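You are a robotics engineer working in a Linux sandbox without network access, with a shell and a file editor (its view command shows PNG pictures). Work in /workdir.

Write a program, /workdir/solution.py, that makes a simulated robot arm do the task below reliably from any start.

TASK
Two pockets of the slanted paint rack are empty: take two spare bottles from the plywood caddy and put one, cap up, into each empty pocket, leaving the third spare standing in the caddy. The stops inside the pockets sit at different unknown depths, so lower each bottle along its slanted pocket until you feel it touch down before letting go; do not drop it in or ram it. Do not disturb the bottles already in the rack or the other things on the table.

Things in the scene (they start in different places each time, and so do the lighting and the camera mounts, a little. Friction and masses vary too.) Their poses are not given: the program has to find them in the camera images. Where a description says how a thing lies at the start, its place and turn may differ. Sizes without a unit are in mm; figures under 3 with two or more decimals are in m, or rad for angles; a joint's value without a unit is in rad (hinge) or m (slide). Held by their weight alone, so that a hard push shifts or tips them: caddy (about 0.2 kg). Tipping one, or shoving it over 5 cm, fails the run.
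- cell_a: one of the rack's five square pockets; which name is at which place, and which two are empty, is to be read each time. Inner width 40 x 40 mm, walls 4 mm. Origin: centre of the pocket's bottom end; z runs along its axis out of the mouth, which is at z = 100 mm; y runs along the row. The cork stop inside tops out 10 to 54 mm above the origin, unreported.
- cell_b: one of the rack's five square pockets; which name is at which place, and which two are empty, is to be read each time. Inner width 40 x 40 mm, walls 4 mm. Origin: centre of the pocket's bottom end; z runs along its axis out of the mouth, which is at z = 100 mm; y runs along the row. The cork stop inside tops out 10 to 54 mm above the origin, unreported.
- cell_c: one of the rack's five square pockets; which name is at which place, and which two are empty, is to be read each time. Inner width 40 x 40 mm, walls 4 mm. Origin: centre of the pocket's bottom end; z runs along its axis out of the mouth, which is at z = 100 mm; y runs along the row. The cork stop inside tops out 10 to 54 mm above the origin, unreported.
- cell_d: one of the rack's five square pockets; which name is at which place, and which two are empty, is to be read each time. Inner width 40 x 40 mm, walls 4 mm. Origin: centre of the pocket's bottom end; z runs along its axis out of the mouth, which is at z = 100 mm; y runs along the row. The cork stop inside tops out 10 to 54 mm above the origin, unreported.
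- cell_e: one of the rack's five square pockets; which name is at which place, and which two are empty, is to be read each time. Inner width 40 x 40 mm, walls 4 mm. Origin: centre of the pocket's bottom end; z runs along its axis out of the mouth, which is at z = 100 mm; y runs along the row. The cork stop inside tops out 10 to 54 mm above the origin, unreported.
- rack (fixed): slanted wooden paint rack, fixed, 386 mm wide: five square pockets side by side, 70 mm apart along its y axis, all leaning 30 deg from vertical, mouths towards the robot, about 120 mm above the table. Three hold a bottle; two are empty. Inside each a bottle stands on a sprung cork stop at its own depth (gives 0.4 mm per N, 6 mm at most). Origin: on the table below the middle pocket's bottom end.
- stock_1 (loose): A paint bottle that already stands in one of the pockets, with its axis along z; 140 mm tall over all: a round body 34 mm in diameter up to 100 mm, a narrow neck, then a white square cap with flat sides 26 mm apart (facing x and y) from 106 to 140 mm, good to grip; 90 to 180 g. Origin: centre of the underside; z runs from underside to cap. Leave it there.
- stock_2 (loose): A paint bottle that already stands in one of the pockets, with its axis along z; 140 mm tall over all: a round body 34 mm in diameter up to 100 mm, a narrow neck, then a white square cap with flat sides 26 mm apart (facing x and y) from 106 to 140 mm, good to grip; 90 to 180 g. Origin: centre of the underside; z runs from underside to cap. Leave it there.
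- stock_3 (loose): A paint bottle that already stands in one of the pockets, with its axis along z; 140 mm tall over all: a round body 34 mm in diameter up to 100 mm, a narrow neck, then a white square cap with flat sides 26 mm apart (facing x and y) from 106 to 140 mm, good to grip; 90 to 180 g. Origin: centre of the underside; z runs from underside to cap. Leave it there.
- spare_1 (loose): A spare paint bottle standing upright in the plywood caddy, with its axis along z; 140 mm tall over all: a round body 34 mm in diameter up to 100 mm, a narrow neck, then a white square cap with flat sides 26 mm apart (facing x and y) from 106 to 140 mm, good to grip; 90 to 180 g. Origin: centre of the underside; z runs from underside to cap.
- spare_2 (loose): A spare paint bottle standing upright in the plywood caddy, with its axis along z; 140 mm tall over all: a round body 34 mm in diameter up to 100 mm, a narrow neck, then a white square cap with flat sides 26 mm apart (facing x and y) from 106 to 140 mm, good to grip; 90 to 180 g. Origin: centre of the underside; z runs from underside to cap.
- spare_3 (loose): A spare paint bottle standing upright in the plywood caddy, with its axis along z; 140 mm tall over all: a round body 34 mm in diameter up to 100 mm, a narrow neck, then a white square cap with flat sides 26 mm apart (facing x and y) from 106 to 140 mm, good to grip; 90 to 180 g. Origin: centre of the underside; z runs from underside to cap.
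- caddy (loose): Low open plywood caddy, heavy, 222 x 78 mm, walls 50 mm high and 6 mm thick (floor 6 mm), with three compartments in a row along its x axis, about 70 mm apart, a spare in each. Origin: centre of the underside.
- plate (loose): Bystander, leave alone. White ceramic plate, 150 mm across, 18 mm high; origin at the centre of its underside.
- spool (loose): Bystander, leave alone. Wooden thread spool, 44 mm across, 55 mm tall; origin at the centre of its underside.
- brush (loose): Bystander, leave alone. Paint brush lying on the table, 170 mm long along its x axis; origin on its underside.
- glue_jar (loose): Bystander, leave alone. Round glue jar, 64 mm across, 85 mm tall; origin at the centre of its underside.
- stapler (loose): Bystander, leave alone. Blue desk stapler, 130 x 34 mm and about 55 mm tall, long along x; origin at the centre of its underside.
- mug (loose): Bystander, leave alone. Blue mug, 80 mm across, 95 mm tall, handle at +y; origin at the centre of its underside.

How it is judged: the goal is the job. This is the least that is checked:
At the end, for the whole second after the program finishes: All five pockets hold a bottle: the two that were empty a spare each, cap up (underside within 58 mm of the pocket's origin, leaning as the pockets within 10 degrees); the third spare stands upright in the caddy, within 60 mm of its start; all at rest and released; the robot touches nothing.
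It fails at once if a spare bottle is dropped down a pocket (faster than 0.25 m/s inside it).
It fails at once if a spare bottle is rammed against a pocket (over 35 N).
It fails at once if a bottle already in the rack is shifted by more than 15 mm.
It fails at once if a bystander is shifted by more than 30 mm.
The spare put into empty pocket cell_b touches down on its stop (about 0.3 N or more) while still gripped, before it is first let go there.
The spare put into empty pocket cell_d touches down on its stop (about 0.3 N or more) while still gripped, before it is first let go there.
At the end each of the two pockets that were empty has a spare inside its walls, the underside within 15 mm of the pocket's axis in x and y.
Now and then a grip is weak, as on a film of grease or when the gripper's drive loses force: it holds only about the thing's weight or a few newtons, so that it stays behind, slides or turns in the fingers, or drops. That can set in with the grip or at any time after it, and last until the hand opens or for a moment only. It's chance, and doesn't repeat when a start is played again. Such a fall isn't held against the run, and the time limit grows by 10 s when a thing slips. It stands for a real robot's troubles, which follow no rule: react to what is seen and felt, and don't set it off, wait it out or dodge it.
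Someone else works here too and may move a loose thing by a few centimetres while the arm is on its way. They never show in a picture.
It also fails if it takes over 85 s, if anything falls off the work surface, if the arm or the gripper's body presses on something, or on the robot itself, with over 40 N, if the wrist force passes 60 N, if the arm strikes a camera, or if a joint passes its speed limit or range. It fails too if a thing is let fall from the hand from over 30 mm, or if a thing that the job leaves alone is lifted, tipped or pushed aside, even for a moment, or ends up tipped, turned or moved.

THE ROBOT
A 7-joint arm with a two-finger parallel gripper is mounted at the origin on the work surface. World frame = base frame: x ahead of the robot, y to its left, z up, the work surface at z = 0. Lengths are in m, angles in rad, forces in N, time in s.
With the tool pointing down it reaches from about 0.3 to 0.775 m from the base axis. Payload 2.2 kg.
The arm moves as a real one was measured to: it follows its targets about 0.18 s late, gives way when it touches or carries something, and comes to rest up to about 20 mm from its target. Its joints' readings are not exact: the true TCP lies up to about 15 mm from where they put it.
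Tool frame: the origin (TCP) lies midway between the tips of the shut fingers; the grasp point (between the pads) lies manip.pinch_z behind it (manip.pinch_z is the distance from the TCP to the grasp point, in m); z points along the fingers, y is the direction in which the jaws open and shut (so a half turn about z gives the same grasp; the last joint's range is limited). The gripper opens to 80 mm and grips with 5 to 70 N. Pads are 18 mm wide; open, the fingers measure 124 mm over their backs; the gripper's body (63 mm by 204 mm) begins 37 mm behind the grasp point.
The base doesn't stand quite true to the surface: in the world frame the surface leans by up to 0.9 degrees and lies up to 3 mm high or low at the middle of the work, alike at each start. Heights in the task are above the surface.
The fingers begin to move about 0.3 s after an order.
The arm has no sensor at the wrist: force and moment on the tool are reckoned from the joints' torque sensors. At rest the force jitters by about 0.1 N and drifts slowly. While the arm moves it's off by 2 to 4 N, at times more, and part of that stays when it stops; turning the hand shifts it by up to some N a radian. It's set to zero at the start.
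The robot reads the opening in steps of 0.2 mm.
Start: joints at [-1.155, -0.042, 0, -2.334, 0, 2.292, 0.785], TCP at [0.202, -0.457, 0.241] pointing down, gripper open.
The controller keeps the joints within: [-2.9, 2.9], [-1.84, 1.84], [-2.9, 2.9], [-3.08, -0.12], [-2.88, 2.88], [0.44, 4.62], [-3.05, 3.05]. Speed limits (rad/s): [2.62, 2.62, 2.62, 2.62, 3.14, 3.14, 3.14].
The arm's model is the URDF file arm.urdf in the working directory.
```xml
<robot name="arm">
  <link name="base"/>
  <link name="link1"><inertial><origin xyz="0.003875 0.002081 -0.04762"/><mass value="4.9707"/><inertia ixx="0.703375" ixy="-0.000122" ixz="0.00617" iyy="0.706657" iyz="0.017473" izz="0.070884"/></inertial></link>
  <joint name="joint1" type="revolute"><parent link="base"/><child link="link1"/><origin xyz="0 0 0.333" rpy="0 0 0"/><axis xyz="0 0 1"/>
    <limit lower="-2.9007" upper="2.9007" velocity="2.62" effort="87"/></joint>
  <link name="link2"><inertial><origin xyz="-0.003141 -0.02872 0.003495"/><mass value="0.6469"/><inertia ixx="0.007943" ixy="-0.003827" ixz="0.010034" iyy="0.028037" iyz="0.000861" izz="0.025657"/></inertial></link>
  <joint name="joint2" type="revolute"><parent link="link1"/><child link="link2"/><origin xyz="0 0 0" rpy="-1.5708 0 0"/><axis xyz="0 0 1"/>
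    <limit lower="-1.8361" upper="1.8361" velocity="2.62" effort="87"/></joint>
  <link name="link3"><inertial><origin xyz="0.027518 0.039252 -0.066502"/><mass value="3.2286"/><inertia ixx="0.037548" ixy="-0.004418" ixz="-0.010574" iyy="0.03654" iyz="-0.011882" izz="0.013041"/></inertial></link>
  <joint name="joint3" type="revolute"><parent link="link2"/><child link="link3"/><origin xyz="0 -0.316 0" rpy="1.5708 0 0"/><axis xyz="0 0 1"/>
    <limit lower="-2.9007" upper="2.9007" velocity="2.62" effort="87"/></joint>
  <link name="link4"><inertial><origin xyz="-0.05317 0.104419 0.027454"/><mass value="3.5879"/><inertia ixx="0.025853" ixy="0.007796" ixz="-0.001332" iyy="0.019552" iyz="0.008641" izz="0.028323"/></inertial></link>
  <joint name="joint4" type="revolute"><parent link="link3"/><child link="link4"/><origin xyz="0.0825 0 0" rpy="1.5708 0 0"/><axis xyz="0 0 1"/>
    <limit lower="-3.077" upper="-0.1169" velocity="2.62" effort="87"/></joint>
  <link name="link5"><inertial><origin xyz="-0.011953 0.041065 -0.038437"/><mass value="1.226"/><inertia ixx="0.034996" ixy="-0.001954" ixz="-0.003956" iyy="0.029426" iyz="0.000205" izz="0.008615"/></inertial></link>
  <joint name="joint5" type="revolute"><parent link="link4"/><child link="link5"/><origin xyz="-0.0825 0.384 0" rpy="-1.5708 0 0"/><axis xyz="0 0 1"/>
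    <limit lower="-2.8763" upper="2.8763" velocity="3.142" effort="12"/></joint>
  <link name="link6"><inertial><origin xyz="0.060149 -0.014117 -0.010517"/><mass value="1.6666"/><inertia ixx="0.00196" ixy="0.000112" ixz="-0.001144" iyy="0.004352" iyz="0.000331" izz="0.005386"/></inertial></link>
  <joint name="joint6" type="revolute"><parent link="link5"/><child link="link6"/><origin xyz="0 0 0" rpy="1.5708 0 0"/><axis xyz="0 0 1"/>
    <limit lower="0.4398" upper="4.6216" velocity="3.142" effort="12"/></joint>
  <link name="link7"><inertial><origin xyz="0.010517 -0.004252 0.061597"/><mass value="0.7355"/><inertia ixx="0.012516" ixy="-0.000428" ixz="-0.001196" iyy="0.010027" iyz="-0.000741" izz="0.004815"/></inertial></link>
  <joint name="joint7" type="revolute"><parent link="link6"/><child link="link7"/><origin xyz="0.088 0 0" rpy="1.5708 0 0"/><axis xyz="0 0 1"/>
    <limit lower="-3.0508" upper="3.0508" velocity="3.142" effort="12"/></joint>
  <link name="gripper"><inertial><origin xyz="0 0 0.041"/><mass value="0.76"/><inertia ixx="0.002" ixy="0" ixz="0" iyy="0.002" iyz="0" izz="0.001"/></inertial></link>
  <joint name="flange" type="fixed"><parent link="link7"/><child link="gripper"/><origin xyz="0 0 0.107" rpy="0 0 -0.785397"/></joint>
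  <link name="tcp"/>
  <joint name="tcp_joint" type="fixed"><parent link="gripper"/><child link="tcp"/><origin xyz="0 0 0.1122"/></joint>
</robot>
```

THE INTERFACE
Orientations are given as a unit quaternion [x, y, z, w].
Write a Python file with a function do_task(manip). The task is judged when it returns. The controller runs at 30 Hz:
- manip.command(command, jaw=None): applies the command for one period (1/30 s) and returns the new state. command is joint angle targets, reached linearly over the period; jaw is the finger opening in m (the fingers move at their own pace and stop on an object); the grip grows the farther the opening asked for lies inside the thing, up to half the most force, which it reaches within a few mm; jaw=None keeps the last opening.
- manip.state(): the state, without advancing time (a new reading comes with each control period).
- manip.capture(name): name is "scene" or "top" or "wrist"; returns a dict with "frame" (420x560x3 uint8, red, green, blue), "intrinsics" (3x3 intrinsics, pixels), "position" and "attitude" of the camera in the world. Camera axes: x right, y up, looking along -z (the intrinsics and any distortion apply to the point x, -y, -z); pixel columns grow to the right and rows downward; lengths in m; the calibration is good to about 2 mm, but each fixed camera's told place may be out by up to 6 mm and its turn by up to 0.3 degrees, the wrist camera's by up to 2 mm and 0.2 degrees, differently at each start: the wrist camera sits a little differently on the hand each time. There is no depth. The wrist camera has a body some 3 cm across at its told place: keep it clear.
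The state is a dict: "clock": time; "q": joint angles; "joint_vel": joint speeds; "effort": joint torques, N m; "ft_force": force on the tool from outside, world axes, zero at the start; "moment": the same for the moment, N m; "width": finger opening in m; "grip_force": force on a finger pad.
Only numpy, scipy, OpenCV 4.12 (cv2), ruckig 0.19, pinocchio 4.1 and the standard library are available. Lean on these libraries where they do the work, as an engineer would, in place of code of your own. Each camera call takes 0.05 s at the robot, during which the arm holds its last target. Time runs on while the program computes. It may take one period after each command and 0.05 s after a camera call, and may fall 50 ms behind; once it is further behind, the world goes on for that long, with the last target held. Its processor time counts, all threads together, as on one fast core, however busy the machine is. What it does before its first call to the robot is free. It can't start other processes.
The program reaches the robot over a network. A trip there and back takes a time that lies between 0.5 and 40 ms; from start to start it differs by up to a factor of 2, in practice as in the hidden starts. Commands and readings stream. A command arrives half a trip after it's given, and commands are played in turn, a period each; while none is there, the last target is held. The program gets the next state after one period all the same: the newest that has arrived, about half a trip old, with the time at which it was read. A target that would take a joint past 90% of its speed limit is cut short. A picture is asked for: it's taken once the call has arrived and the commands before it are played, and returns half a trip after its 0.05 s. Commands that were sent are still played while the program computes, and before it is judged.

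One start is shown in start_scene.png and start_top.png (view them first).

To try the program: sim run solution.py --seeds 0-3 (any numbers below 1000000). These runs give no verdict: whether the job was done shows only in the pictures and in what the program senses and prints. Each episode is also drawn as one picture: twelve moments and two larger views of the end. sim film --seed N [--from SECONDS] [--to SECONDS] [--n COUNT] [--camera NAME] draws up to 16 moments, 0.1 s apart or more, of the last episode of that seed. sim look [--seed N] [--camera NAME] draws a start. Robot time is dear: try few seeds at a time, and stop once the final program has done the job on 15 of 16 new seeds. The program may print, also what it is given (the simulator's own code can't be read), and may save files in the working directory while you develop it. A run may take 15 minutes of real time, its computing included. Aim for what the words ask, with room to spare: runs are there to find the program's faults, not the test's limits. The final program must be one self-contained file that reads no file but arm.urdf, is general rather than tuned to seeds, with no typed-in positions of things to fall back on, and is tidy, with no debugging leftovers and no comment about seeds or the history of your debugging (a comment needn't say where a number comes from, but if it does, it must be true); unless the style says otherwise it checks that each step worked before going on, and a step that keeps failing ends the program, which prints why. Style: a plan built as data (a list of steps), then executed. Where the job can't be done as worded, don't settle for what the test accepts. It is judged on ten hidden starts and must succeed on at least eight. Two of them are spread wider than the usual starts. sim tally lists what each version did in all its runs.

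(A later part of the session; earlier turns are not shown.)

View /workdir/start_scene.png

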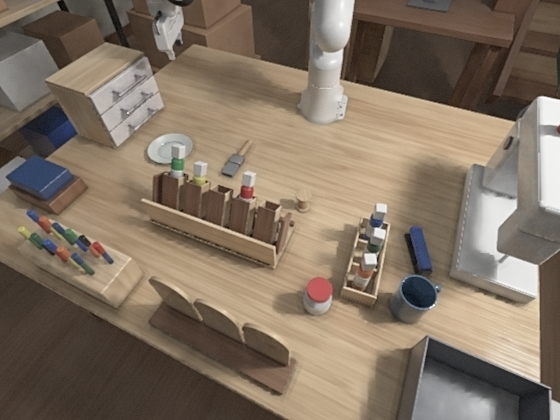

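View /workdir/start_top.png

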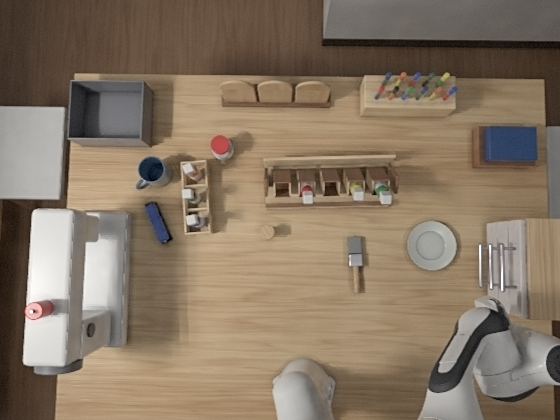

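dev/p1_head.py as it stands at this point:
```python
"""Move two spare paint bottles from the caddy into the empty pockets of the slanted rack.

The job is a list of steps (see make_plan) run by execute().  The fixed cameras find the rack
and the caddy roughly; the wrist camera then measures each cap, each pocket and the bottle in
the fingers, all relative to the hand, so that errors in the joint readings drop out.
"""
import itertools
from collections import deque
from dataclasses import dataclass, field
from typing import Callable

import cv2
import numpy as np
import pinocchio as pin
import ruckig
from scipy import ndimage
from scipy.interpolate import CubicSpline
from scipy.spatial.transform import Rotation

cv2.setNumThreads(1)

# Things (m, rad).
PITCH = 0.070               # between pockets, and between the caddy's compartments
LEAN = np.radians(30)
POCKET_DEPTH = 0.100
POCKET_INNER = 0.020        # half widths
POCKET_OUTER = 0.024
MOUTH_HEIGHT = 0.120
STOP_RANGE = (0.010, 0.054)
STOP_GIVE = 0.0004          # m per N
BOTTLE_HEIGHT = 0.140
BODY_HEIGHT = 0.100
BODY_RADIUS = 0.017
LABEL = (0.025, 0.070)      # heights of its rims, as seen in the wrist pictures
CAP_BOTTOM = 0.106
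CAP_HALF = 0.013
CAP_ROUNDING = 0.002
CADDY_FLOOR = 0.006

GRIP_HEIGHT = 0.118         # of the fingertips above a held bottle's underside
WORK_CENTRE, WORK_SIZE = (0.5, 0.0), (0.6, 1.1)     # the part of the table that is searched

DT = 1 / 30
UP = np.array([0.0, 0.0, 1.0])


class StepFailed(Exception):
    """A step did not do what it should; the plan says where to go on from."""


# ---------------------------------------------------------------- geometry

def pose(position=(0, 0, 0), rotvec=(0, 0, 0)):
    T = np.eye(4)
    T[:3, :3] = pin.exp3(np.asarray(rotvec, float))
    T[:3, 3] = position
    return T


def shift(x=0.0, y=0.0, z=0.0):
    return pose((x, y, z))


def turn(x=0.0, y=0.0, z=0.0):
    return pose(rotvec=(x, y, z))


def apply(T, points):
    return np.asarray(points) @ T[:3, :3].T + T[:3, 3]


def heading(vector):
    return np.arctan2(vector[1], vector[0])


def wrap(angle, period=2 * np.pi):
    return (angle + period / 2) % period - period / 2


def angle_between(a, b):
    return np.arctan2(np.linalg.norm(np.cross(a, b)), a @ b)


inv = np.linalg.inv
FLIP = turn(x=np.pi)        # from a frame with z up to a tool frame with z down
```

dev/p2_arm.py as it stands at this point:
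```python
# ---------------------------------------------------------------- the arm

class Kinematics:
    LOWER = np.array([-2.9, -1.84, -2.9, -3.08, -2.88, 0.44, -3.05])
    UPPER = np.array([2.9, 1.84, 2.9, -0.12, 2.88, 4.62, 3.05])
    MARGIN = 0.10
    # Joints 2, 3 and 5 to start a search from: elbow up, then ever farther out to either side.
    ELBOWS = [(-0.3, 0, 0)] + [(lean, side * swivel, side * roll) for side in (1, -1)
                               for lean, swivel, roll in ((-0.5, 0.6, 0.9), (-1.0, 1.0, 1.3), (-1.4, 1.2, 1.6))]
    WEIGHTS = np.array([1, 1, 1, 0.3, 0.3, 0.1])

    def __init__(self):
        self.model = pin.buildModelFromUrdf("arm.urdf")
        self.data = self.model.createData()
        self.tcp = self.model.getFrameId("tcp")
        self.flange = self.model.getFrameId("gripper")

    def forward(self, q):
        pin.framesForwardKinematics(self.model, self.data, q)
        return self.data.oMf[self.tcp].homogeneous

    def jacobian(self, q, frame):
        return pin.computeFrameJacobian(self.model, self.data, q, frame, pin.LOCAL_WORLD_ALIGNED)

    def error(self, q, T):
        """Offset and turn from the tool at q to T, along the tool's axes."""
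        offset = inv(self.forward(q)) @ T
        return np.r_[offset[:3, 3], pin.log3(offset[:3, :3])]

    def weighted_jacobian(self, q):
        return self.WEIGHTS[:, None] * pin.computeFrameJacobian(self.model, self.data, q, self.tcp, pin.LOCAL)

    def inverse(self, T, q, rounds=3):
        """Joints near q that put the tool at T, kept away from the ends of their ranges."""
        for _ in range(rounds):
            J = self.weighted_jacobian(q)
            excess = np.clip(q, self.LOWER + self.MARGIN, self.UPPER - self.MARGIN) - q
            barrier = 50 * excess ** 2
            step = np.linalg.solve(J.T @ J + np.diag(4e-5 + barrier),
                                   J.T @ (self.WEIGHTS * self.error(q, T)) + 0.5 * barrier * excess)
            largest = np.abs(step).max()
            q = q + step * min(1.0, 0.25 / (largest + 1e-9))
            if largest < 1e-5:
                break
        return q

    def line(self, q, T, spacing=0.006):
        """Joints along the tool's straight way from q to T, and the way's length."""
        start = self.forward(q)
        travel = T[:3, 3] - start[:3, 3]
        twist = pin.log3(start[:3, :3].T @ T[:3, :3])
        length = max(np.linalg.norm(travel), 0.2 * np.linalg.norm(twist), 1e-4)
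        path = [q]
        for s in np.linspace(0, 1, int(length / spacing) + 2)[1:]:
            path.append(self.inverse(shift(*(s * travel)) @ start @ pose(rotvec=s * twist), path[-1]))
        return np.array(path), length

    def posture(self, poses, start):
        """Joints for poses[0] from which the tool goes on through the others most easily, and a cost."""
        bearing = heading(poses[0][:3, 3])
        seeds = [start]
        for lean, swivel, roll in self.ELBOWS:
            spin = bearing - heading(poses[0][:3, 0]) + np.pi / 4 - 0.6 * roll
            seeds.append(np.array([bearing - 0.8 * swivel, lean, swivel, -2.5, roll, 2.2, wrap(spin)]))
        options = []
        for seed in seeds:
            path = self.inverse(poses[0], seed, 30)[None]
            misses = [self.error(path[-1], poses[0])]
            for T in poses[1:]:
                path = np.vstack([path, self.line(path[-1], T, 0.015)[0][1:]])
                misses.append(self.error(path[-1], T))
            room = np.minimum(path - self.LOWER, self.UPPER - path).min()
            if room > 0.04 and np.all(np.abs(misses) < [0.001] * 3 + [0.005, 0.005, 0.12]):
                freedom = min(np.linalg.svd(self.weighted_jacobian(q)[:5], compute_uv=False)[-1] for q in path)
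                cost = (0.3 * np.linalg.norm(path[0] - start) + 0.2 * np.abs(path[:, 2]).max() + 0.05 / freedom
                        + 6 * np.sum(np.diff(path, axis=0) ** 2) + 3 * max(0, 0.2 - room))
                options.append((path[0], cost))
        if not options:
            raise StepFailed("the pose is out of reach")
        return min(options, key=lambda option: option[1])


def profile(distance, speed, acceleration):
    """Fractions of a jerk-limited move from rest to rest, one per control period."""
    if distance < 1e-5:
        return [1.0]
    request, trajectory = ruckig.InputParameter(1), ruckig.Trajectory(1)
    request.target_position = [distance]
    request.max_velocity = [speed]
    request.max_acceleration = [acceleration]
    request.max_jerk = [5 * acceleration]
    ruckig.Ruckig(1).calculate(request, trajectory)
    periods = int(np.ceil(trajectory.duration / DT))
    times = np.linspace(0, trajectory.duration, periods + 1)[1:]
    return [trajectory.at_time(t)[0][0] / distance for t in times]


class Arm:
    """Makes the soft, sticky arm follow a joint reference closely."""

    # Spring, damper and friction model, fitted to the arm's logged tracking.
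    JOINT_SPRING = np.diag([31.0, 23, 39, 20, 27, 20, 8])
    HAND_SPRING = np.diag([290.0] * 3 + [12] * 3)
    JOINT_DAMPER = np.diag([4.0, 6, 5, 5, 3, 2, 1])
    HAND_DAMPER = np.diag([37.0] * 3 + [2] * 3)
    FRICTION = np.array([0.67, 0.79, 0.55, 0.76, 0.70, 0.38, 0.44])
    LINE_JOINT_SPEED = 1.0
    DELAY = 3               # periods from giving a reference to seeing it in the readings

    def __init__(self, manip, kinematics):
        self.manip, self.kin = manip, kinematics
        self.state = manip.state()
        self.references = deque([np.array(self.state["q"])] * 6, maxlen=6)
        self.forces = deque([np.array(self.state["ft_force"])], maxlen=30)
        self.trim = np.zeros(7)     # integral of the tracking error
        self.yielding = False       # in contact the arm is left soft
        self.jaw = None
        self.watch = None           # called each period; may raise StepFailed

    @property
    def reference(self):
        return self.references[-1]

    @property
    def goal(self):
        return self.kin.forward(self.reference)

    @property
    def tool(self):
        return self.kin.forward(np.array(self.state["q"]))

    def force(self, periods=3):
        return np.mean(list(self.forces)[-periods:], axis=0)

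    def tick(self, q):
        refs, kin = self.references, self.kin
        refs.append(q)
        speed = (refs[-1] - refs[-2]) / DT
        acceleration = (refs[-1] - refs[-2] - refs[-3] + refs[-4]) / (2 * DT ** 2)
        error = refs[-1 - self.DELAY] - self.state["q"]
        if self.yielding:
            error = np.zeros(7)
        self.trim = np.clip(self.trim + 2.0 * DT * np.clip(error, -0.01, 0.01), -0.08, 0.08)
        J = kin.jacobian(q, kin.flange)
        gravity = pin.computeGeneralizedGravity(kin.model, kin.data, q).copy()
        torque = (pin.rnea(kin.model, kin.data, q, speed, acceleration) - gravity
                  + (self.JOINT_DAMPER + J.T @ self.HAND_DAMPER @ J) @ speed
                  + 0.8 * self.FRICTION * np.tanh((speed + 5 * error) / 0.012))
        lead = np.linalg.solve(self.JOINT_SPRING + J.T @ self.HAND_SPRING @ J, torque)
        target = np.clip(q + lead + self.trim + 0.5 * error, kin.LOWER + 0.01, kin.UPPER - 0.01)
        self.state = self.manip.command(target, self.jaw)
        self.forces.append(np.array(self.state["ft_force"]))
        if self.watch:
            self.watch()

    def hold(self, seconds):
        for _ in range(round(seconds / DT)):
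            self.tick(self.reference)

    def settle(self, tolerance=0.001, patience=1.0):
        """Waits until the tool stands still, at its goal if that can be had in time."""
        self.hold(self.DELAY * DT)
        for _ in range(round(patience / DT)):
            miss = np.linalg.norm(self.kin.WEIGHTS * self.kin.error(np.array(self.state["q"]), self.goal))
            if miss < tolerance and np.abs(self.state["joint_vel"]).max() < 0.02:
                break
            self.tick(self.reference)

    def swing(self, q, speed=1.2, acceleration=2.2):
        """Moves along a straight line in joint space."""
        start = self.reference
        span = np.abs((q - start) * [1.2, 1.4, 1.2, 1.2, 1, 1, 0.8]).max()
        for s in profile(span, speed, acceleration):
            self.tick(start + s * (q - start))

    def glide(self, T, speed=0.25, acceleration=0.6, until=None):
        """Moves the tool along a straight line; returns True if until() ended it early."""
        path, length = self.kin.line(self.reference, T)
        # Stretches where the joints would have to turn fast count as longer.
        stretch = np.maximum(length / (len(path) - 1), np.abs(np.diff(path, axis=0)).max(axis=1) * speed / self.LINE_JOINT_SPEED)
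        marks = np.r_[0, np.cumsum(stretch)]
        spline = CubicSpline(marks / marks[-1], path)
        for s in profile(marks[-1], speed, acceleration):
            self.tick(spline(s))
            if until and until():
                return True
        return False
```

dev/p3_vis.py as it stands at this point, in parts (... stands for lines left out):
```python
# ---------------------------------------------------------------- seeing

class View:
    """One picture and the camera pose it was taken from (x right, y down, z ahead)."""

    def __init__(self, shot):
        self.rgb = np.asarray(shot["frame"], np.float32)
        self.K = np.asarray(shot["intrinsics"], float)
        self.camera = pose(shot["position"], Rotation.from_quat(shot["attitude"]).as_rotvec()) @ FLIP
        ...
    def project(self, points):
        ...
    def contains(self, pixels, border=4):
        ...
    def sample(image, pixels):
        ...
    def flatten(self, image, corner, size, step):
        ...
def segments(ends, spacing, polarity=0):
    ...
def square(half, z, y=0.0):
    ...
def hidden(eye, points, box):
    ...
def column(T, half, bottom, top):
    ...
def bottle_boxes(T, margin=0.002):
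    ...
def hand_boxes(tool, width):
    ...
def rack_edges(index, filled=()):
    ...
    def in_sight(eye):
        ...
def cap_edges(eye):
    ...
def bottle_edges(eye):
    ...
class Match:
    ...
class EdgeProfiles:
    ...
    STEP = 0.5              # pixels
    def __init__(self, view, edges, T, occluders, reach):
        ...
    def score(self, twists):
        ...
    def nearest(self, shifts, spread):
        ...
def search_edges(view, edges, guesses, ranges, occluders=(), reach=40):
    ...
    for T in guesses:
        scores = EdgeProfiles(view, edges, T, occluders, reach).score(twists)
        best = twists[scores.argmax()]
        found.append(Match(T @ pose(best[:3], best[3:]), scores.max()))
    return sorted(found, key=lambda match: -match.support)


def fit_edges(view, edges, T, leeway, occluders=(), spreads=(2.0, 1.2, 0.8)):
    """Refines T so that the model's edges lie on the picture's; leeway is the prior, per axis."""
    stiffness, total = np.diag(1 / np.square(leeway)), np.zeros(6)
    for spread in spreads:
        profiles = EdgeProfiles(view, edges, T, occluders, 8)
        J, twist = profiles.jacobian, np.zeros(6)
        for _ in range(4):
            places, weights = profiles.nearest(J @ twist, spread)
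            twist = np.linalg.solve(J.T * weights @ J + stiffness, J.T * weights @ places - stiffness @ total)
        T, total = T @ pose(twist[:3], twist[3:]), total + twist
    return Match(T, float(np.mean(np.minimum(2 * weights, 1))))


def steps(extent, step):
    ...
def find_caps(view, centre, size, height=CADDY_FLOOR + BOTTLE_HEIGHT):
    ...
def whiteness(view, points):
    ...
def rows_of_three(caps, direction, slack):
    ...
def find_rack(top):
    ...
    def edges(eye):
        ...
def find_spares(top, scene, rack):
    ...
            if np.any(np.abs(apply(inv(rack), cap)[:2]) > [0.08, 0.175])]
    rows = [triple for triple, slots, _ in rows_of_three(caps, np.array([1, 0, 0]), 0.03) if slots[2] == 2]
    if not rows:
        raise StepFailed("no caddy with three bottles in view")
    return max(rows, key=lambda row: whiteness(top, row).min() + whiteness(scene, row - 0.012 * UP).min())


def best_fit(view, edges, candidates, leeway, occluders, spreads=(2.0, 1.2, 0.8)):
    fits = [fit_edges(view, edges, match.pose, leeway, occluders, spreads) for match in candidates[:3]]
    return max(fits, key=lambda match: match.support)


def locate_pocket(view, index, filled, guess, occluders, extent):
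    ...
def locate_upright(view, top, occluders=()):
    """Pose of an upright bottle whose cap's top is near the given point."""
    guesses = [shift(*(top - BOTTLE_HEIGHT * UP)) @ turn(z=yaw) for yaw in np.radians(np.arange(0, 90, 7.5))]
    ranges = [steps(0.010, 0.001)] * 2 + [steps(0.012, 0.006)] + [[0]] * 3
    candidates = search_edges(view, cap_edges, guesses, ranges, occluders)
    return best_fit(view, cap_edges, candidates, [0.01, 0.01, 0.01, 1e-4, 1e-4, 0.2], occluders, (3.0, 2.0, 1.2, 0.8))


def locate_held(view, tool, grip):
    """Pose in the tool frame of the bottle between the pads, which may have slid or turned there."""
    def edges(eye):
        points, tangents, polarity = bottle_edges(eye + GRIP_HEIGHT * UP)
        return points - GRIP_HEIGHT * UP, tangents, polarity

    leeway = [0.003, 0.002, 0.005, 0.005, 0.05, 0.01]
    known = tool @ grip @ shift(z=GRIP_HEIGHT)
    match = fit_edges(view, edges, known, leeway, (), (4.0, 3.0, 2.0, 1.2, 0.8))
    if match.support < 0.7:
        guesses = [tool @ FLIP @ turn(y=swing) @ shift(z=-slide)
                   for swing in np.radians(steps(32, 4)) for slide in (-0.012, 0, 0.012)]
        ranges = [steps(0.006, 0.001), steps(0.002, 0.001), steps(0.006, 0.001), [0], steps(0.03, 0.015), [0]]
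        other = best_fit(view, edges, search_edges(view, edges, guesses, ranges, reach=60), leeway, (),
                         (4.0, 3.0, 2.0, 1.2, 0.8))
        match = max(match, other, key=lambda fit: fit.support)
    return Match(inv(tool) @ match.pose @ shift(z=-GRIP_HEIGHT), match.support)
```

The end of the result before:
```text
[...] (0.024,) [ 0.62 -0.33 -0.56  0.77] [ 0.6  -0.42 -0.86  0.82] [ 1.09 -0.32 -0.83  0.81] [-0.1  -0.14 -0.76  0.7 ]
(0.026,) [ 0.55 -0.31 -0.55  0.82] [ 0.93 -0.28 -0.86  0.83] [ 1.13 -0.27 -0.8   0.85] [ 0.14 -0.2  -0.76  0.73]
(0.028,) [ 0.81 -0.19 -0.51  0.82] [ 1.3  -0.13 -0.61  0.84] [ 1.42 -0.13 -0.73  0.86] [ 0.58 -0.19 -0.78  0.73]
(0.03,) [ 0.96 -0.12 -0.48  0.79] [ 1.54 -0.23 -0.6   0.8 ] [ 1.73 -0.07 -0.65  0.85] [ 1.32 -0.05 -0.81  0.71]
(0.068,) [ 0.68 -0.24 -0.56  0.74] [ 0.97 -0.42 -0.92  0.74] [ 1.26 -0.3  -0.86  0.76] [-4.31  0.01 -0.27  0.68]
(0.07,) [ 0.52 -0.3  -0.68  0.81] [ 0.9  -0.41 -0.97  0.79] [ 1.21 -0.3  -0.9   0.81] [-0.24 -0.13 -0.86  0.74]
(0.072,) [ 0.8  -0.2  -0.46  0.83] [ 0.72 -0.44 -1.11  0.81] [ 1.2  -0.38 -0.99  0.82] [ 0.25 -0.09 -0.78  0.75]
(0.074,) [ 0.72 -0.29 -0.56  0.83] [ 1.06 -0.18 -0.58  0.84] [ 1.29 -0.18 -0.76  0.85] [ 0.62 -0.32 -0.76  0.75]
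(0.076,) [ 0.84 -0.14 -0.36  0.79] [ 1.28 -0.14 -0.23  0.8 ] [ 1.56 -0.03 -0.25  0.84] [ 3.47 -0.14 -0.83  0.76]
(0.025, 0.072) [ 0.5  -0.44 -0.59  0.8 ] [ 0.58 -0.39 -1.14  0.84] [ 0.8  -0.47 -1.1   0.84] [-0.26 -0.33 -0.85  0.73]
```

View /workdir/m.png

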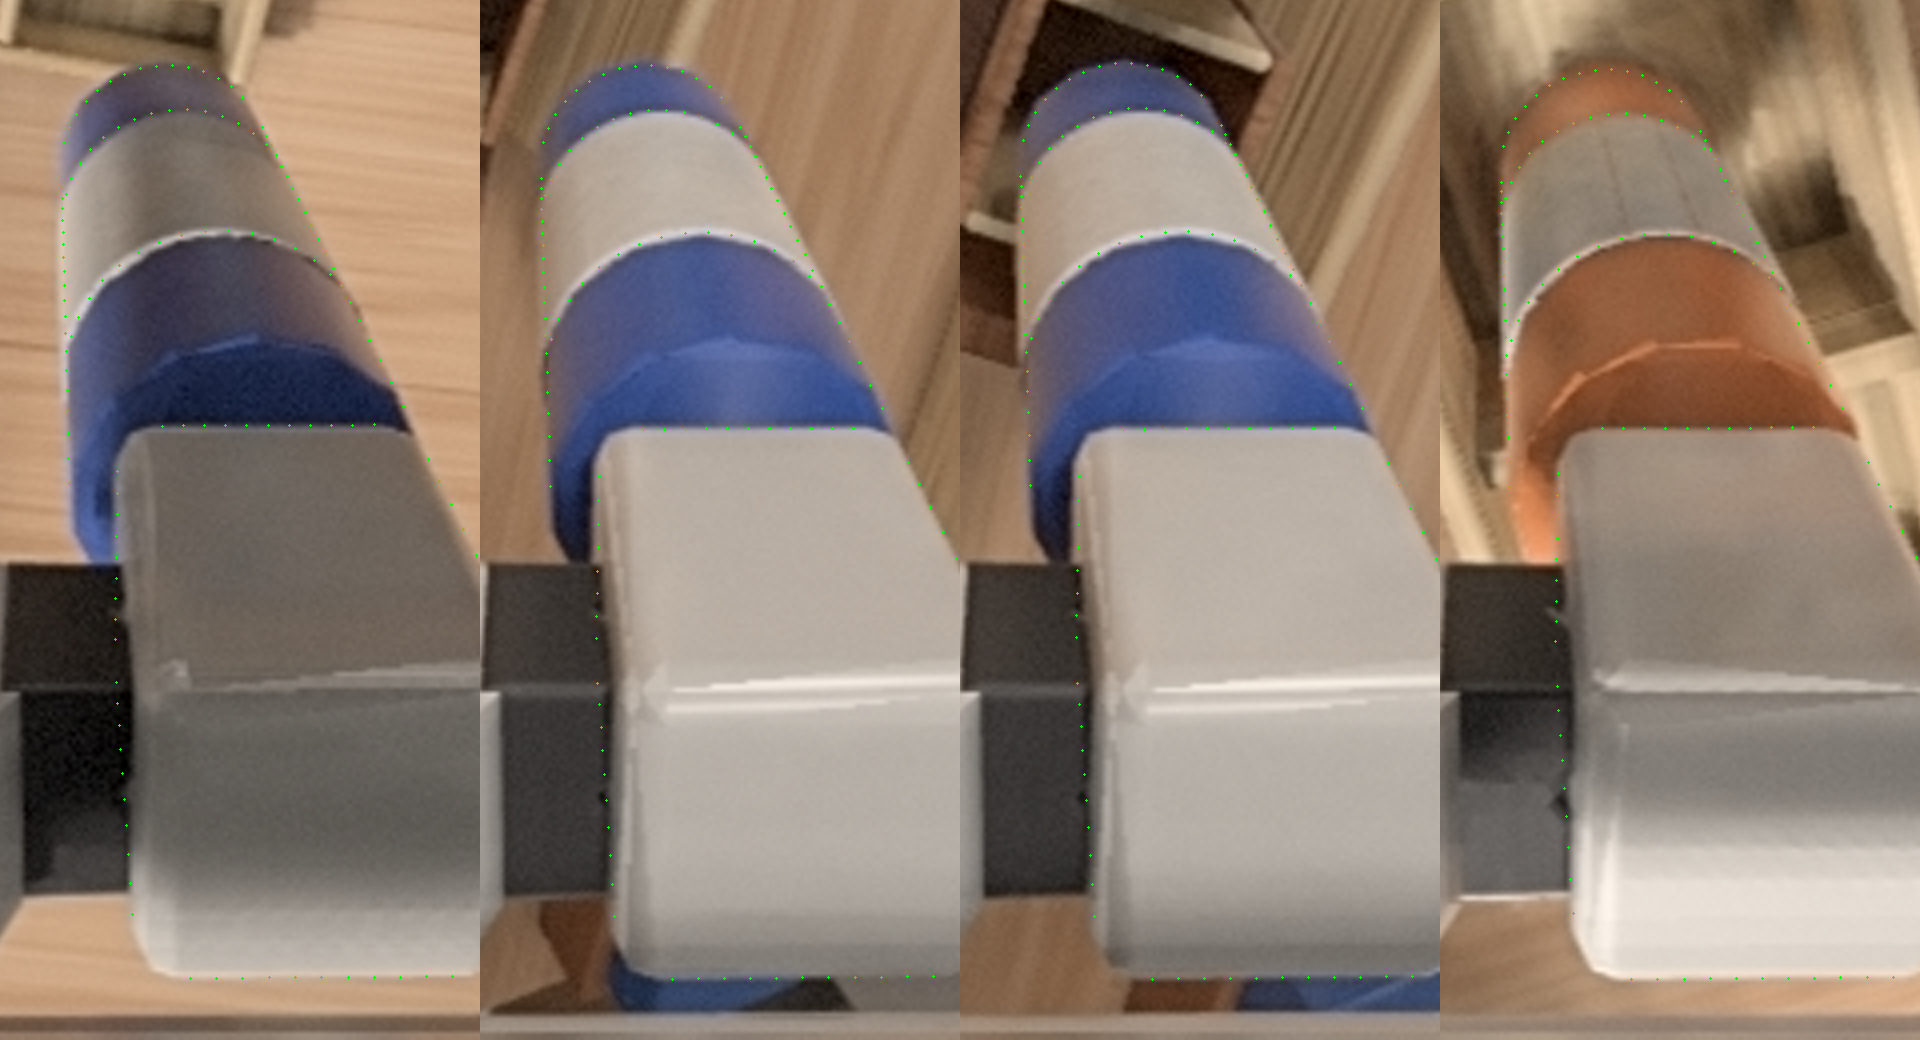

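```bash
cd /workdir; python3 - <<'E'
s=open('dev/p1_head.py').read()
s=s.replace("(0.025, 0.070)","(0.027, 0.074)")
s=s.replace('''# ---------------------------------------------------------------- geometry''','''class BottleLost(StepFailed):
    """The bottle has slipped out of the fingers."""


# ---------------------------------------------------------------- geometry''')
open('dev/p1_head.py','w').write(s)
s=open('dev/p2_arm.py').read()
s=s.replace("MARGIN = 0.10","MARGIN = 0.08").replace("room > 0.04","room > 0.03")
s=s.replace("        self.watch = None           # called each period; may raise StepFailed\n","").replace("        if self.watch:\n            self.watch()\n","")
a=s.index('    def swing(')
s=s[:a]+'''    def play(self, path, until):
        """Follows the joint path; if until() comes true on the way, brakes and returns True."""
        for q in path:
            self.tick(q)
            if until and until():
                step = self.references[-1] - self.references[-2]
                periods = int(np.abs(step).max() / DT ** 2 / self.BRAKING)
                for share in np.linspace(1, 0, periods + 2)[1:-1]:
                    self.tick(self.reference + share * step)
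                return True
        return False

    def swing(self, q, until=None):
        """Moves along a straight line in joint space."""
        start = self.reference
        span = np.abs((q - start) * [1.2, 1.4, 1.2, 1.2, 1, 1, 0.8]).max()
        return self.play([start + s * (q - start) for s in profile(span, 1.3, 2.2)], until)

    def glide(self, T, speed=0.25, acceleration=0.6, until=None):
        """Moves the tool along a straight line."""
        path, length = self.kin.line(self.reference, T)
        # Stretches where the joints would have to turn fast count as longer.
        turns = np.abs(np.diff(path, axis=0)).max(axis=1)
        marks = np.r_[0, np.cumsum(np.maximum(length / len(turns), turns * speed / self.LINE_JOINT_SPEED))]
        return self.play(CubicSpline(marks / marks[-1], path)(profile(marks[-1], speed, acceleration)), until)


'''
s=s.replace("    LINE_JOINT_SPEED = 1.0\n","    LINE_JOINT_SPEED = 1.0  # rad/s\n    BRAKING = 3.5           # rad/s^2\n")
s=s.replace('''    def force(self, periods=3):''','''    @property
    def width(self):
        return self.state["width"]

    def force(self, periods=3):''')
s=s.replace('''    def settle(self''','''    def wait(self, condition, patience):
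        for _ in range(round(patience / DT)):
            if condition():
                return True
            self.tick(self.reference)
        return condition()

    def settle(self''')
a=s.index("        self.hold(self.DELAY * DT)"); b=s.index("    def play(")
s=s[:a]+'''        def arrived():
            miss = np.linalg.norm(self.kin.WEIGHTS * self.kin.error(self.state["q"], self.goal))
            return miss < tolerance and np.abs(self.state["joint_vel"]).max() < 0.025

        self.hold(self.DELAY * DT)
        self.wait(arrived, patience)

'''+s[b:]
s=s.replace("tolerance=0.001, patience=1.0","tolerance=0.0012, patience=0.8")
open('dev/p2_arm.py','w').write(s)
s=open('dev/p3_vis.py').read()
s+='''def locate_seated(view, mouth, occluders):
    """Pose of a bottle that stands in the pocket with the given mouth."""
    guesses = [mouth @ shift(z=stop - POCKET_DEPTH) @ turn(z=HAND_TURN + twist)
               for stop in np.linspace(*STOP_RANGE, 5) for twist in np.radians(steps(37.5, 15))]
    ranges = [steps(0.007, 0.001)] * 2 + [steps(0.006, 0.002)] + [[0]] * 3
    candidates = search_edges(view, cap_edges, guesses, ranges, occluders)
    return best_fit(view, cap_edges, candidates, [0.004, 0.004, 0.01, 1e-3, 1e-3, 0.2], occluders, WIDE_SPREADS)


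def cap_is_there(view, match):
    top = apply(match.pose, [(0, 0, BOTTLE_HEIGHT)])
    return match.support > 0.55 and view.sample(cv2.blur(view.grey, (9, 9)), view.project(top)[None])[0, 0] > 0.5


'''
s=s.replace("(4.0, 3.0, 2.0, 1.2, 0.8)","WIDE_SPREADS").replace("(3.0, 2.0, 1.2, 0.8)","WIDE_SPREADS").replace("spreads=(2.0, 1.2, 0.8)","spreads=SPREADS")
s=s.replace("leeway, (),\n                         WIDE_SPREADS)","leeway, (), WIDE_SPREADS)")
s=s.replace("class View:","SPREADS = (2.0, 1.2, 0.8)           # pixels within which an edge is looked for, round by round\nWIDE_SPREADS = (4.0, 3.0) + SPREADS\n\n\nclass View:")
open('dev/p3_vis.py','w').write(s)
s=open('dev/p1_head.py').read()
s=s.replace("WORK_CENTRE, WORK","HAND_TURN = np.radians(110)  # about a pocket's axis: keeps hand and camera clear of the neighbours\nWORK_CENTRE, WORK")
open('dev/p1_head.py','w').write(s)
E
cat > dev/p4_job.py <<'E'
# ---------------------------------------------------------------- the steps

NOMINAL_GRIP = FLIP @ shift(z=-GRIP_HEIGHT)     # a bottle's pose in the tool frame
OPEN, AJAR, SHUT = 0.058, 0.044, 0.0
FULL_GRIP = 28.0            # N; a sound grip reads 35
STANDOFF = 0.040            # of the fingertips from their place on the cap, for the last look
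HOVER = 0.015               # of the bottle's underside from the mouth, for the last look
CARRY_HEIGHT = 0.235        # of the bottle's underside: above every cap in the rack
TOUCH_FORCE = 6.0           # N, well above the force reading's noise


class Job:
    """What is known so far, and the actions that the plan's steps name."""

    def __init__(self, manip, kinematics):
        self.manip, self.kin = manip, kinematics
        self.arm = Arm(manip, kinematics)
        self.rack = None            # the middle pocket's mouth, by the top camera
        self.filled = set()         # pockets that hold a bottle, numbered along the row
        self.caddy = None           # middle of the row of spare caps, x along the row
        self.spares = []            # poses of the spares last seen standing
        self.bottle = None          # pose of the bottle to be gripped
        self.grip = NOMINAL_GRIP
        self.index = None           # the pocket being filled
        self.mouth = None           # its mouth, by the wrist camera
        self.free_force = None      # the force reading while the bottle hangs free

    # Helpers.

    def look(self):
        return View(self.manip.capture("wrist")), hand_boxes(self.arm.tool, self.arm.width)

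    def go(self, *poses, until=None):
        return self.arm.swing(self.kin.posture(poses, self.arm.reference)[0], until)

    def rise(self, height):
        if self.arm.goal[2, 3] < height - 0.005:
            self.arm.glide(shift(z=height - self.arm.goal[2, 3]) @ self.arm.goal)

    def open_hand(self, width):
        self.arm.jaw = width
        if not self.arm.wait(lambda: self.arm.width > width - 0.003, 2.0):
            raise StepFailed("the fingers do not open")

    def empty_handed(self):
        return self.arm.width < 2 * CAP_HALF - 0.004

    def check_held(self):
        if self.empty_handed():
            raise BottleLost("the bottle slipped out of the fingers")

    def over_pocket(self, height):
        """Tool pose that holds the bottle on the pocket's axis, its underside that far out of the mouth."""
        return self.mouth @ shift(z=height) @ turn(z=HAND_TURN) @ inv(self.grip)

    def underside(self):
        """Where the held bottle's underside is, in the frame of the pocket's mouth."""
        return (inv(self.mouth) @ self.arm.tool @ self.grip)[:3, 3]

    def pocket_force(self, periods=3):
        return (self.arm.force(periods) - self.free_force) @ self.mouth[:3, :3]

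    def see_grip(self, view):
        match = locate_held(view, self.arm.tool, self.grip)
        note('grip', (inv(NOMINAL_GRIP) @ match.pose)[:3, 3] * 1e3, match.support)
        if match.support > 0.5:
            self.grip = match.pose
        return match.support > 0.5

    def see_bottle_and_pocket(self, extent):
        self.check_held()
        view, hand = self.look()
        if not self.see_grip(view):
            raise StepFailed("the bottle in the fingers cannot be made out")
        occluders = hand + bottle_boxes(self.arm.tool @ self.grip)
        match = locate_pocket(view, self.index, self.filled, self.mouth, occluders, extent)
        note('pocket', (inv(self.mouth) @ match.pose)[:3, 3] * 1e3, match.support)
        if match.support < 0.5:
            raise StepFailed("the pocket cannot be made out")
        self.mouth = match.pose

    def see_spare(self, view, hand, near, size):
        """Poses of the upright bottles around a point."""
        matches = [locate_upright(view, cap, hand) for cap in find_caps(view, near, size)[:5]]
        note('spares', [(m.pose[:3, 3], round(m.support, 2)) for m in matches])
        return [match.pose for match in matches if cap_is_there(view, match) and abs(match.pose[2, 3]) < 0.03]

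    def grasp_pose(self):
        """Tool pose on the chosen spare's cap, with the jaws as nearly across the caddy as its faces allow."""
        yaw = heading(self.caddy[:3, 0])
        yaw += wrap(heading(self.bottle[:3, 0]) - yaw, np.pi / 2)
        return shift(*self.bottle[:3, 3]) @ turn(z=yaw) @ inv(NOMINAL_GRIP)

    def close_on(self, grasp):
        """Moves the open fingers onto a cap and grips it."""
        arm, rest = self.arm, self.arm.force(6)
        if arm.glide(grasp, 0.08, until=lambda: (rest - arm.force()) @ grasp[:3, 2] > TOUCH_FORCE):
            raise StepFailed("the fingers bumped into something")
        arm.settle(0.002, 0.4)
        view, _ = self.look()
        match = locate_held(view, arm.tool, NOMINAL_GRIP)
        note('between', (inv(NOMINAL_GRIP) @ match.pose)[:3, 3] * 1e3, match.support)
        if not cap_is_there(view, Match(arm.tool @ match.pose, match.support + 0.1)):
            raise StepFailed("the cap is not between the fingers")
        arm.jaw = SHUT
        arm.wait(lambda: arm.state["grip_force"] > FULL_GRIP or self.empty_handed(), 1.5)
        arm.hold(0.25)
        if abs(arm.width - 2 * CAP_HALF) > 0.003:
            raise StepFailed("the fingers did not close on the cap's flats")
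        if arm.state["grip_force"] < FULL_GRIP:
            raise StepFailed("the grip is weak")
        self.grip = NOMINAL_GRIP

    # Actions.

    def survey(self):
        top, scene = View(self.manip.capture("top")), View(self.manip.capture("scene"))
        self.rack, filled = find_rack(top)
        self.filled = set(filled.tolist())
        caps = find_spares(top, scene, self.rack)
        self.caddy = shift(*caps.mean(axis=0)) @ turn(z=heading(caps[2] - caps[0]))

    def choose_spare(self):
        self.index = min(set(range(5)) - self.filled)
        self.mouth = self.rack @ shift(y=(self.index - 2) * PITCH)
        self.open_hand(OPEN) if self.arm.jaw == SHUT else None
        self.arm.jaw = OPEN
        self.rise(0.24)
        self.go(self.caddy @ shift(z=0.17) @ FLIP, self.caddy @ FLIP)
        self.arm.settle(0.005, 0.4)
        self.spares = self.see_spare(*self.look(), self.caddy[:3, 3], (0.32, 0.22))
        if len(self.spares) < 6 - len(self.filled):
            raise BottleLost("a spare is missing from the caddy")
        self.bottle = min(self.spares, key=lambda T: np.linalg.norm(T[:2, 3]))

    def line_up(self):
        self.open_hand(OPEN)
        for _ in range(3):
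            self.arm.glide(shift(z=STANDOFF) @ self.grasp_pose())
            self.arm.settle(0.003, 0.5)
            expected = self.bottle[:3, 3]
            seen = self.see_spare(*self.look(), expected, (0.12, 0.12))
            if not seen:
                raise StepFailed("the spare is no longer there")
            self.bottle = min(seen, key=lambda T: np.linalg.norm(T[:3, 3] - expected))
            offset = inv(self.arm.tool) @ self.grasp_pose()
            if np.linalg.norm(offset[:2, 3]) < 0.008 and abs(heading(offset[:3, 0])) < 0.15:
                return
        raise StepFailed("the spare keeps moving")

    def grip_spare(self):
        self.close_on(self.grasp_pose())

    def lift(self):
        self.arm.glide(shift(z=CARRY_HEIGHT - self.bottle[2, 3]) @ self.arm.goal, until=self.empty_handed)
        self.check_held()

    def carry(self):
        hover = self.over_pocket(HOVER)
        above = shift(z=CARRY_HEIGHT - (hover @ self.grip)[2, 3]) @ hover
        self.go(above, hover, self.over_pocket(-0.095), until=self.empty_handed)
        self.arm.settle(0.004, 0.4)
        self.see_bottle_and_pocket(0.024)

    def align(self):
        arm = self.arm
        arm.yielding = False
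        if self.underside()[2] < HOVER:
            arm.glide(shift(*((HOVER - self.underside()[2]) * self.mouth[:3, 2])) @ arm.tool, 0.06)
        for _ in range(4):
            arm.glide(self.over_pocket(HOVER), until=self.empty_handed)
            arm.settle()
            self.see_bottle_and_pocket(0.008)
            note('offset', self.underside() * 1e3)
            tilt = angle_between((arm.tool @ self.grip)[:3, 2], self.mouth[:3, 2])
            if np.linalg.norm(self.underside()[:2]) < 0.0015 and tilt < 0.025:
                return
        raise StepFailed("the bottle will not stay in line with the pocket")

    def lower(self):
        arm = self.arm
        self.free_force = arm.force(10)

        def felt():
            arm.yielding = arm.yielding or self.underside()[2] < -0.008
            return self.pocket_force()[2] > TOUCH_FORCE or self.empty_handed()

        # The way goes on past the deepest stop by as much as a weakly held cap can slide.
        stopped = arm.glide(self.over_pocket(STOP_RANGE[0] - POCKET_DEPTH - 0.04), 0.028, 0.2, felt)
        arm.yielding = True
        arm.hold(0.3)
        self.check_held()
        self.see_grip(self.look()[0])
        stop, force = POCKET_DEPTH + self.underside()[2], self.pocket_force(6)
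        note('stop', self.underside() * 1e3, force)
        if not stopped or stop > STOP_RANGE[1] + 0.006 or np.linalg.norm(force[:2]) > 10:
            raise StepFailed("the bottle caught on the pocket before its stop")

    def release(self):
        """Takes the load off the sprung stop, so that it does not kick the bottle, and lets go slowly."""
        arm = self.arm
        arm.glide(shift(*(0.015 * self.mouth[:3, 2])) @ arm.goal, 0.008, 0.2, lambda: self.pocket_force()[2] < 3.5)
        arm.hold(0.1)
        note('eased', self.underside() * 1e3, self.pocket_force())
        for arm.jaw in np.linspace(2 * CAP_HALF - 0.003, 2 * CAP_HALF + 0.007, 20):
            arm.hold(DT)
        self.open_hand(AJAR)

    def see_seated(self):
        """Backs the open fingers off along the pocket and finds the bottle standing in it."""
        arm = self.arm
        self.open_hand(AJAR)
        arm.yielding = False
        out = apply(inv(self.mouth), arm.goal[:3, 3])[2]
        clear = BOTTLE_HEIGHT + STOP_RANGE[1] - POCKET_DEPTH + 0.025
        arm.glide(shift(*(max(clear - out, 0) * self.mouth[:3, 2])) @ arm.goal, 0.15)
        arm.settle(0.004, 0.3)
        view, hand = self.look()
        match = locate_seated(view, self.mouth, hand)
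        place = apply(inv(self.mouth) @ match.pose, BOTTLE_HEIGHT * UP)
        note('seated', place * 1e3, match.support)
        if not cap_is_there(view, match) or np.abs(place[:2]).max() > 0.012:
            raise StepFailed("no bottle stands in the pocket")
        self.bottle = match.pose

    def withdraw(self):
        self.see_seated()
        self.filled.add(self.index)
        self.rise(0.28)

    def regrip_in_pocket(self):
        self.see_seated()
        cap = apply(inv(self.mouth) @ self.bottle, BOTTLE_HEIGHT * UP)
        self.close_on(self.mouth @ shift(*(cap - BOTTLE_HEIGHT * UP)) @ turn(z=HAND_TURN) @ inv(NOMINAL_GRIP))


# ---------------------------------------------------------------- the plan

@dataclass
class Step:
    """An action, and the steps to go on with after it worked, failed or lost the bottle."""

    name: str
    action: Callable
    then: str = None        # by default the next in the list
    if_failed: str = None   # by default the same again
    if_lost: str = None
    tries: int = 4


def make_plan():
    plan = [Step("survey", Job.survey)]
    for n in (1, 2):
        choose, line_up, align = f"choose spare {n}", f"line up on spare {n}", f"align spare {n}"
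        lower, regrip = f"lower spare {n}", f"regrip spare {n} in its pocket"
        plan += [
            Step(choose, Job.choose_spare),
            Step(line_up, Job.line_up, if_failed=choose),
            Step(f"grip spare {n}", Job.grip_spare, if_failed=line_up),
            Step(f"lift spare {n}", Job.lift, if_lost=choose),
            Step(f"carry spare {n}", Job.carry, if_lost=choose),
            Step(align, Job.align, if_lost=regrip),
            Step(lower, Job.lower, then=f"release spare {n}", if_failed=align, if_lost=regrip),
            Step(regrip, Job.regrip_in_pocket, then=lower, if_failed=choose),
            Step(f"release spare {n}", Job.release),
            Step(f"withdraw from spare {n}", Job.withdraw),
        ]
    return plan


def execute(plan, job):
    places = {step.name: place for place, step in enumerate(plan)}
    failures = dict.fromkeys(places, 0)
    place = 0
    while place < len(plan):
        step = plan[place]
        note('--', step.name)
        try:
            step.action(job)
            place = places[step.then] if step.then else place + 1
        except StepFailed as failure:
            failures[step.name] += 1
            print(f"{job.arm.state['clock']:.1f} s, {step.name}: {failure}")
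            if failures[step.name] >= step.tries:
                print(f"giving up: '{step.name}' failed {step.tries} times")
                return
            lost = isinstance(failure, BottleLost) and step.if_lost
            place = places[lost or step.if_failed or step.name]
    print("done: both pockets are filled")


def do_task(manip):
    kinematics = Kinematics()
    execute(make_plan(), Job(manip, kinematics))
E
cat >> dev/tail.py <<'E'
def note(*a):
    print('%5.1f'%ARM[0].state['clock'], *[round(x,2) if isinstance(x,float) else x.round(1) if isinstance(x,np.ndarray) else x for x in a])
E
cat > dev/build.sh <<'E'
cd /workdir; cat dev/p1_head.py dev/p2_arm.py dev/p3_vis.py > dev/lib.py; cat dev/lib.py dev/p4_job.py dev/tail.py > dev/try.py
cat dev/lib.py dev/p4_job.py | grep -v '^ *note(' > solution.py
E
sh dev/build.sh; sim run dev/try.py --seeds 1-2
```

```text
seed 1: ran (29.88 s, 2.61 s of it while the program computed)
  peaks (forces smoothed over 0.04 s; joint_speed as a share of its limit): {'wrist_N': 7.36, 'joint_speed': 0.55}
  printed:
      0.0 -- survey
      0.0 -- choose spare 1
      3.0 spares [(array([0.427, 0.348, 0.013]), 0.99), (array([0.363, 0.354, 0.008]), 0.81), (array([0.498, 0.346, 0.007]), 1.0)]
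      3.0 -- line up on spare 1
      4.8 spares [(array([0.359, 0.356, 0.009]), 0.86), (array([0.422, 0.35 , 0.009]), 0.98)]
      4.8 -- grip spare 1
      6.3 between [ 0.4  0.8 -1.9] 0.77
      7.4 -- lift spare 1
      8.9 -- carry spare 1
     11.3 grip [ 1.2  0.7 -2.2] 0.79
     11.3 pocket [  9.1 -24.4  -3.4] 0.86
     11.3 -- align spare 1
     13.8 grip [ 1.1  1.2 -2. ] 0.81
     13.8 pocket [-3.7  1.9 -0.7] 0.72
     13.8 offset [ 4.8 -2.6 15.9]
     15.2 grip [ 1.1  1.1 -2. ] 0.82
     15.2 pocket [ 0.2  0.1 -0.1] 0.66
     15.2 offset [-1.3  0.4 14.7]
     15.2 -- lower spare 1
     19.3 grip [ 2.   0.8 -1.9] 0.63
     19.3 stop [  1.    1.  -74.8] [-2.1  0.4  7.8]
     19.3 -- release spare 1
     21.0 eased [  2.1   1.1 -72.6] [-0.7 -0.8  2.1]
     22.1 -- withdraw from spare 1
     23.3 seated [-2.4 -0.8 67.3] 0.98
     24.4 -- choose spare 2
    27.1 s, choose spare 2: too little of it is in view
     27.1 -- choose spare 2
    27.5 s, choose spare 2: too little of it is in view
     27.5 -- choose spare 2
    27.9 s, choose spare 2: too little of it is in view
     27.9 -- choose spare 2
    28.3 s, choose spare 2: too little of it is in view
    giving up: 'choose spare 2' failed 4 times
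    tag 40461319
seed 2: ran (18.83 s, 1.97 s of it while the program computed)
  peaks (forces smoothed over 0.04 s; joint_speed as a share of its limit): {'wrist_N': 2.08, 'joint_speed': 0.42}
  printed:
      0.0 -- survey
      0.0 -- choose spare 1
      2.8 spares [(array([0.483, 0.167, 0.011]), 0.91), (array([ 0.422,  0.169, -0.   ]), 0.9), (array([0.568, 0.154, 0.01 ]), 0.95)]
      2.8 -- line up on spare 1
    4.7 s, line up on spare 1: too little of it is in view
      4.7 -- choose spare 1
      7.1 spares [(array([0.483, 0.167, 0.009]), 0.94), (array([0.422, 0.169, 0.   ]), 0.9), (array([0.569, 0.154, 0.006]), 0.92)]
      7.1 -- line up on spare 1
    8.9 s, line up on spare 1: too little of it is in view
      8.9 -- choose spare 1
     11.3 spares [(array([0.483, 0.167, 0.009]), 0.93), (array([0.422, 0.169, 0.   ]), 0.89), (array([0.569, 0.154, 0.007]), 0.87)]
     11.3 -- line up on spare 1
    13.1 s, line up on spare 1: too little of it is in view
     13.1 -- choose spare 1
     15.5 spares [(array([0.483, 0.167, 0.009]), 0.93), (array([0.422, 0.169, 0.   ]), 0.89), (array([0.569, 0.154, 0.005]), 0.94)]
     15.5 -- line up on spare 1
    17.3 s, line up on spare 1: too little of it is in view
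    giving up: 'line up on spare 1' failed 4 times
    tag 41606874
seed 1 drawn, picture: /workdir/pics/film_4_1.png
seed 2 drawn, picture: /workdir/pics/film_4_2.png
2 run
```

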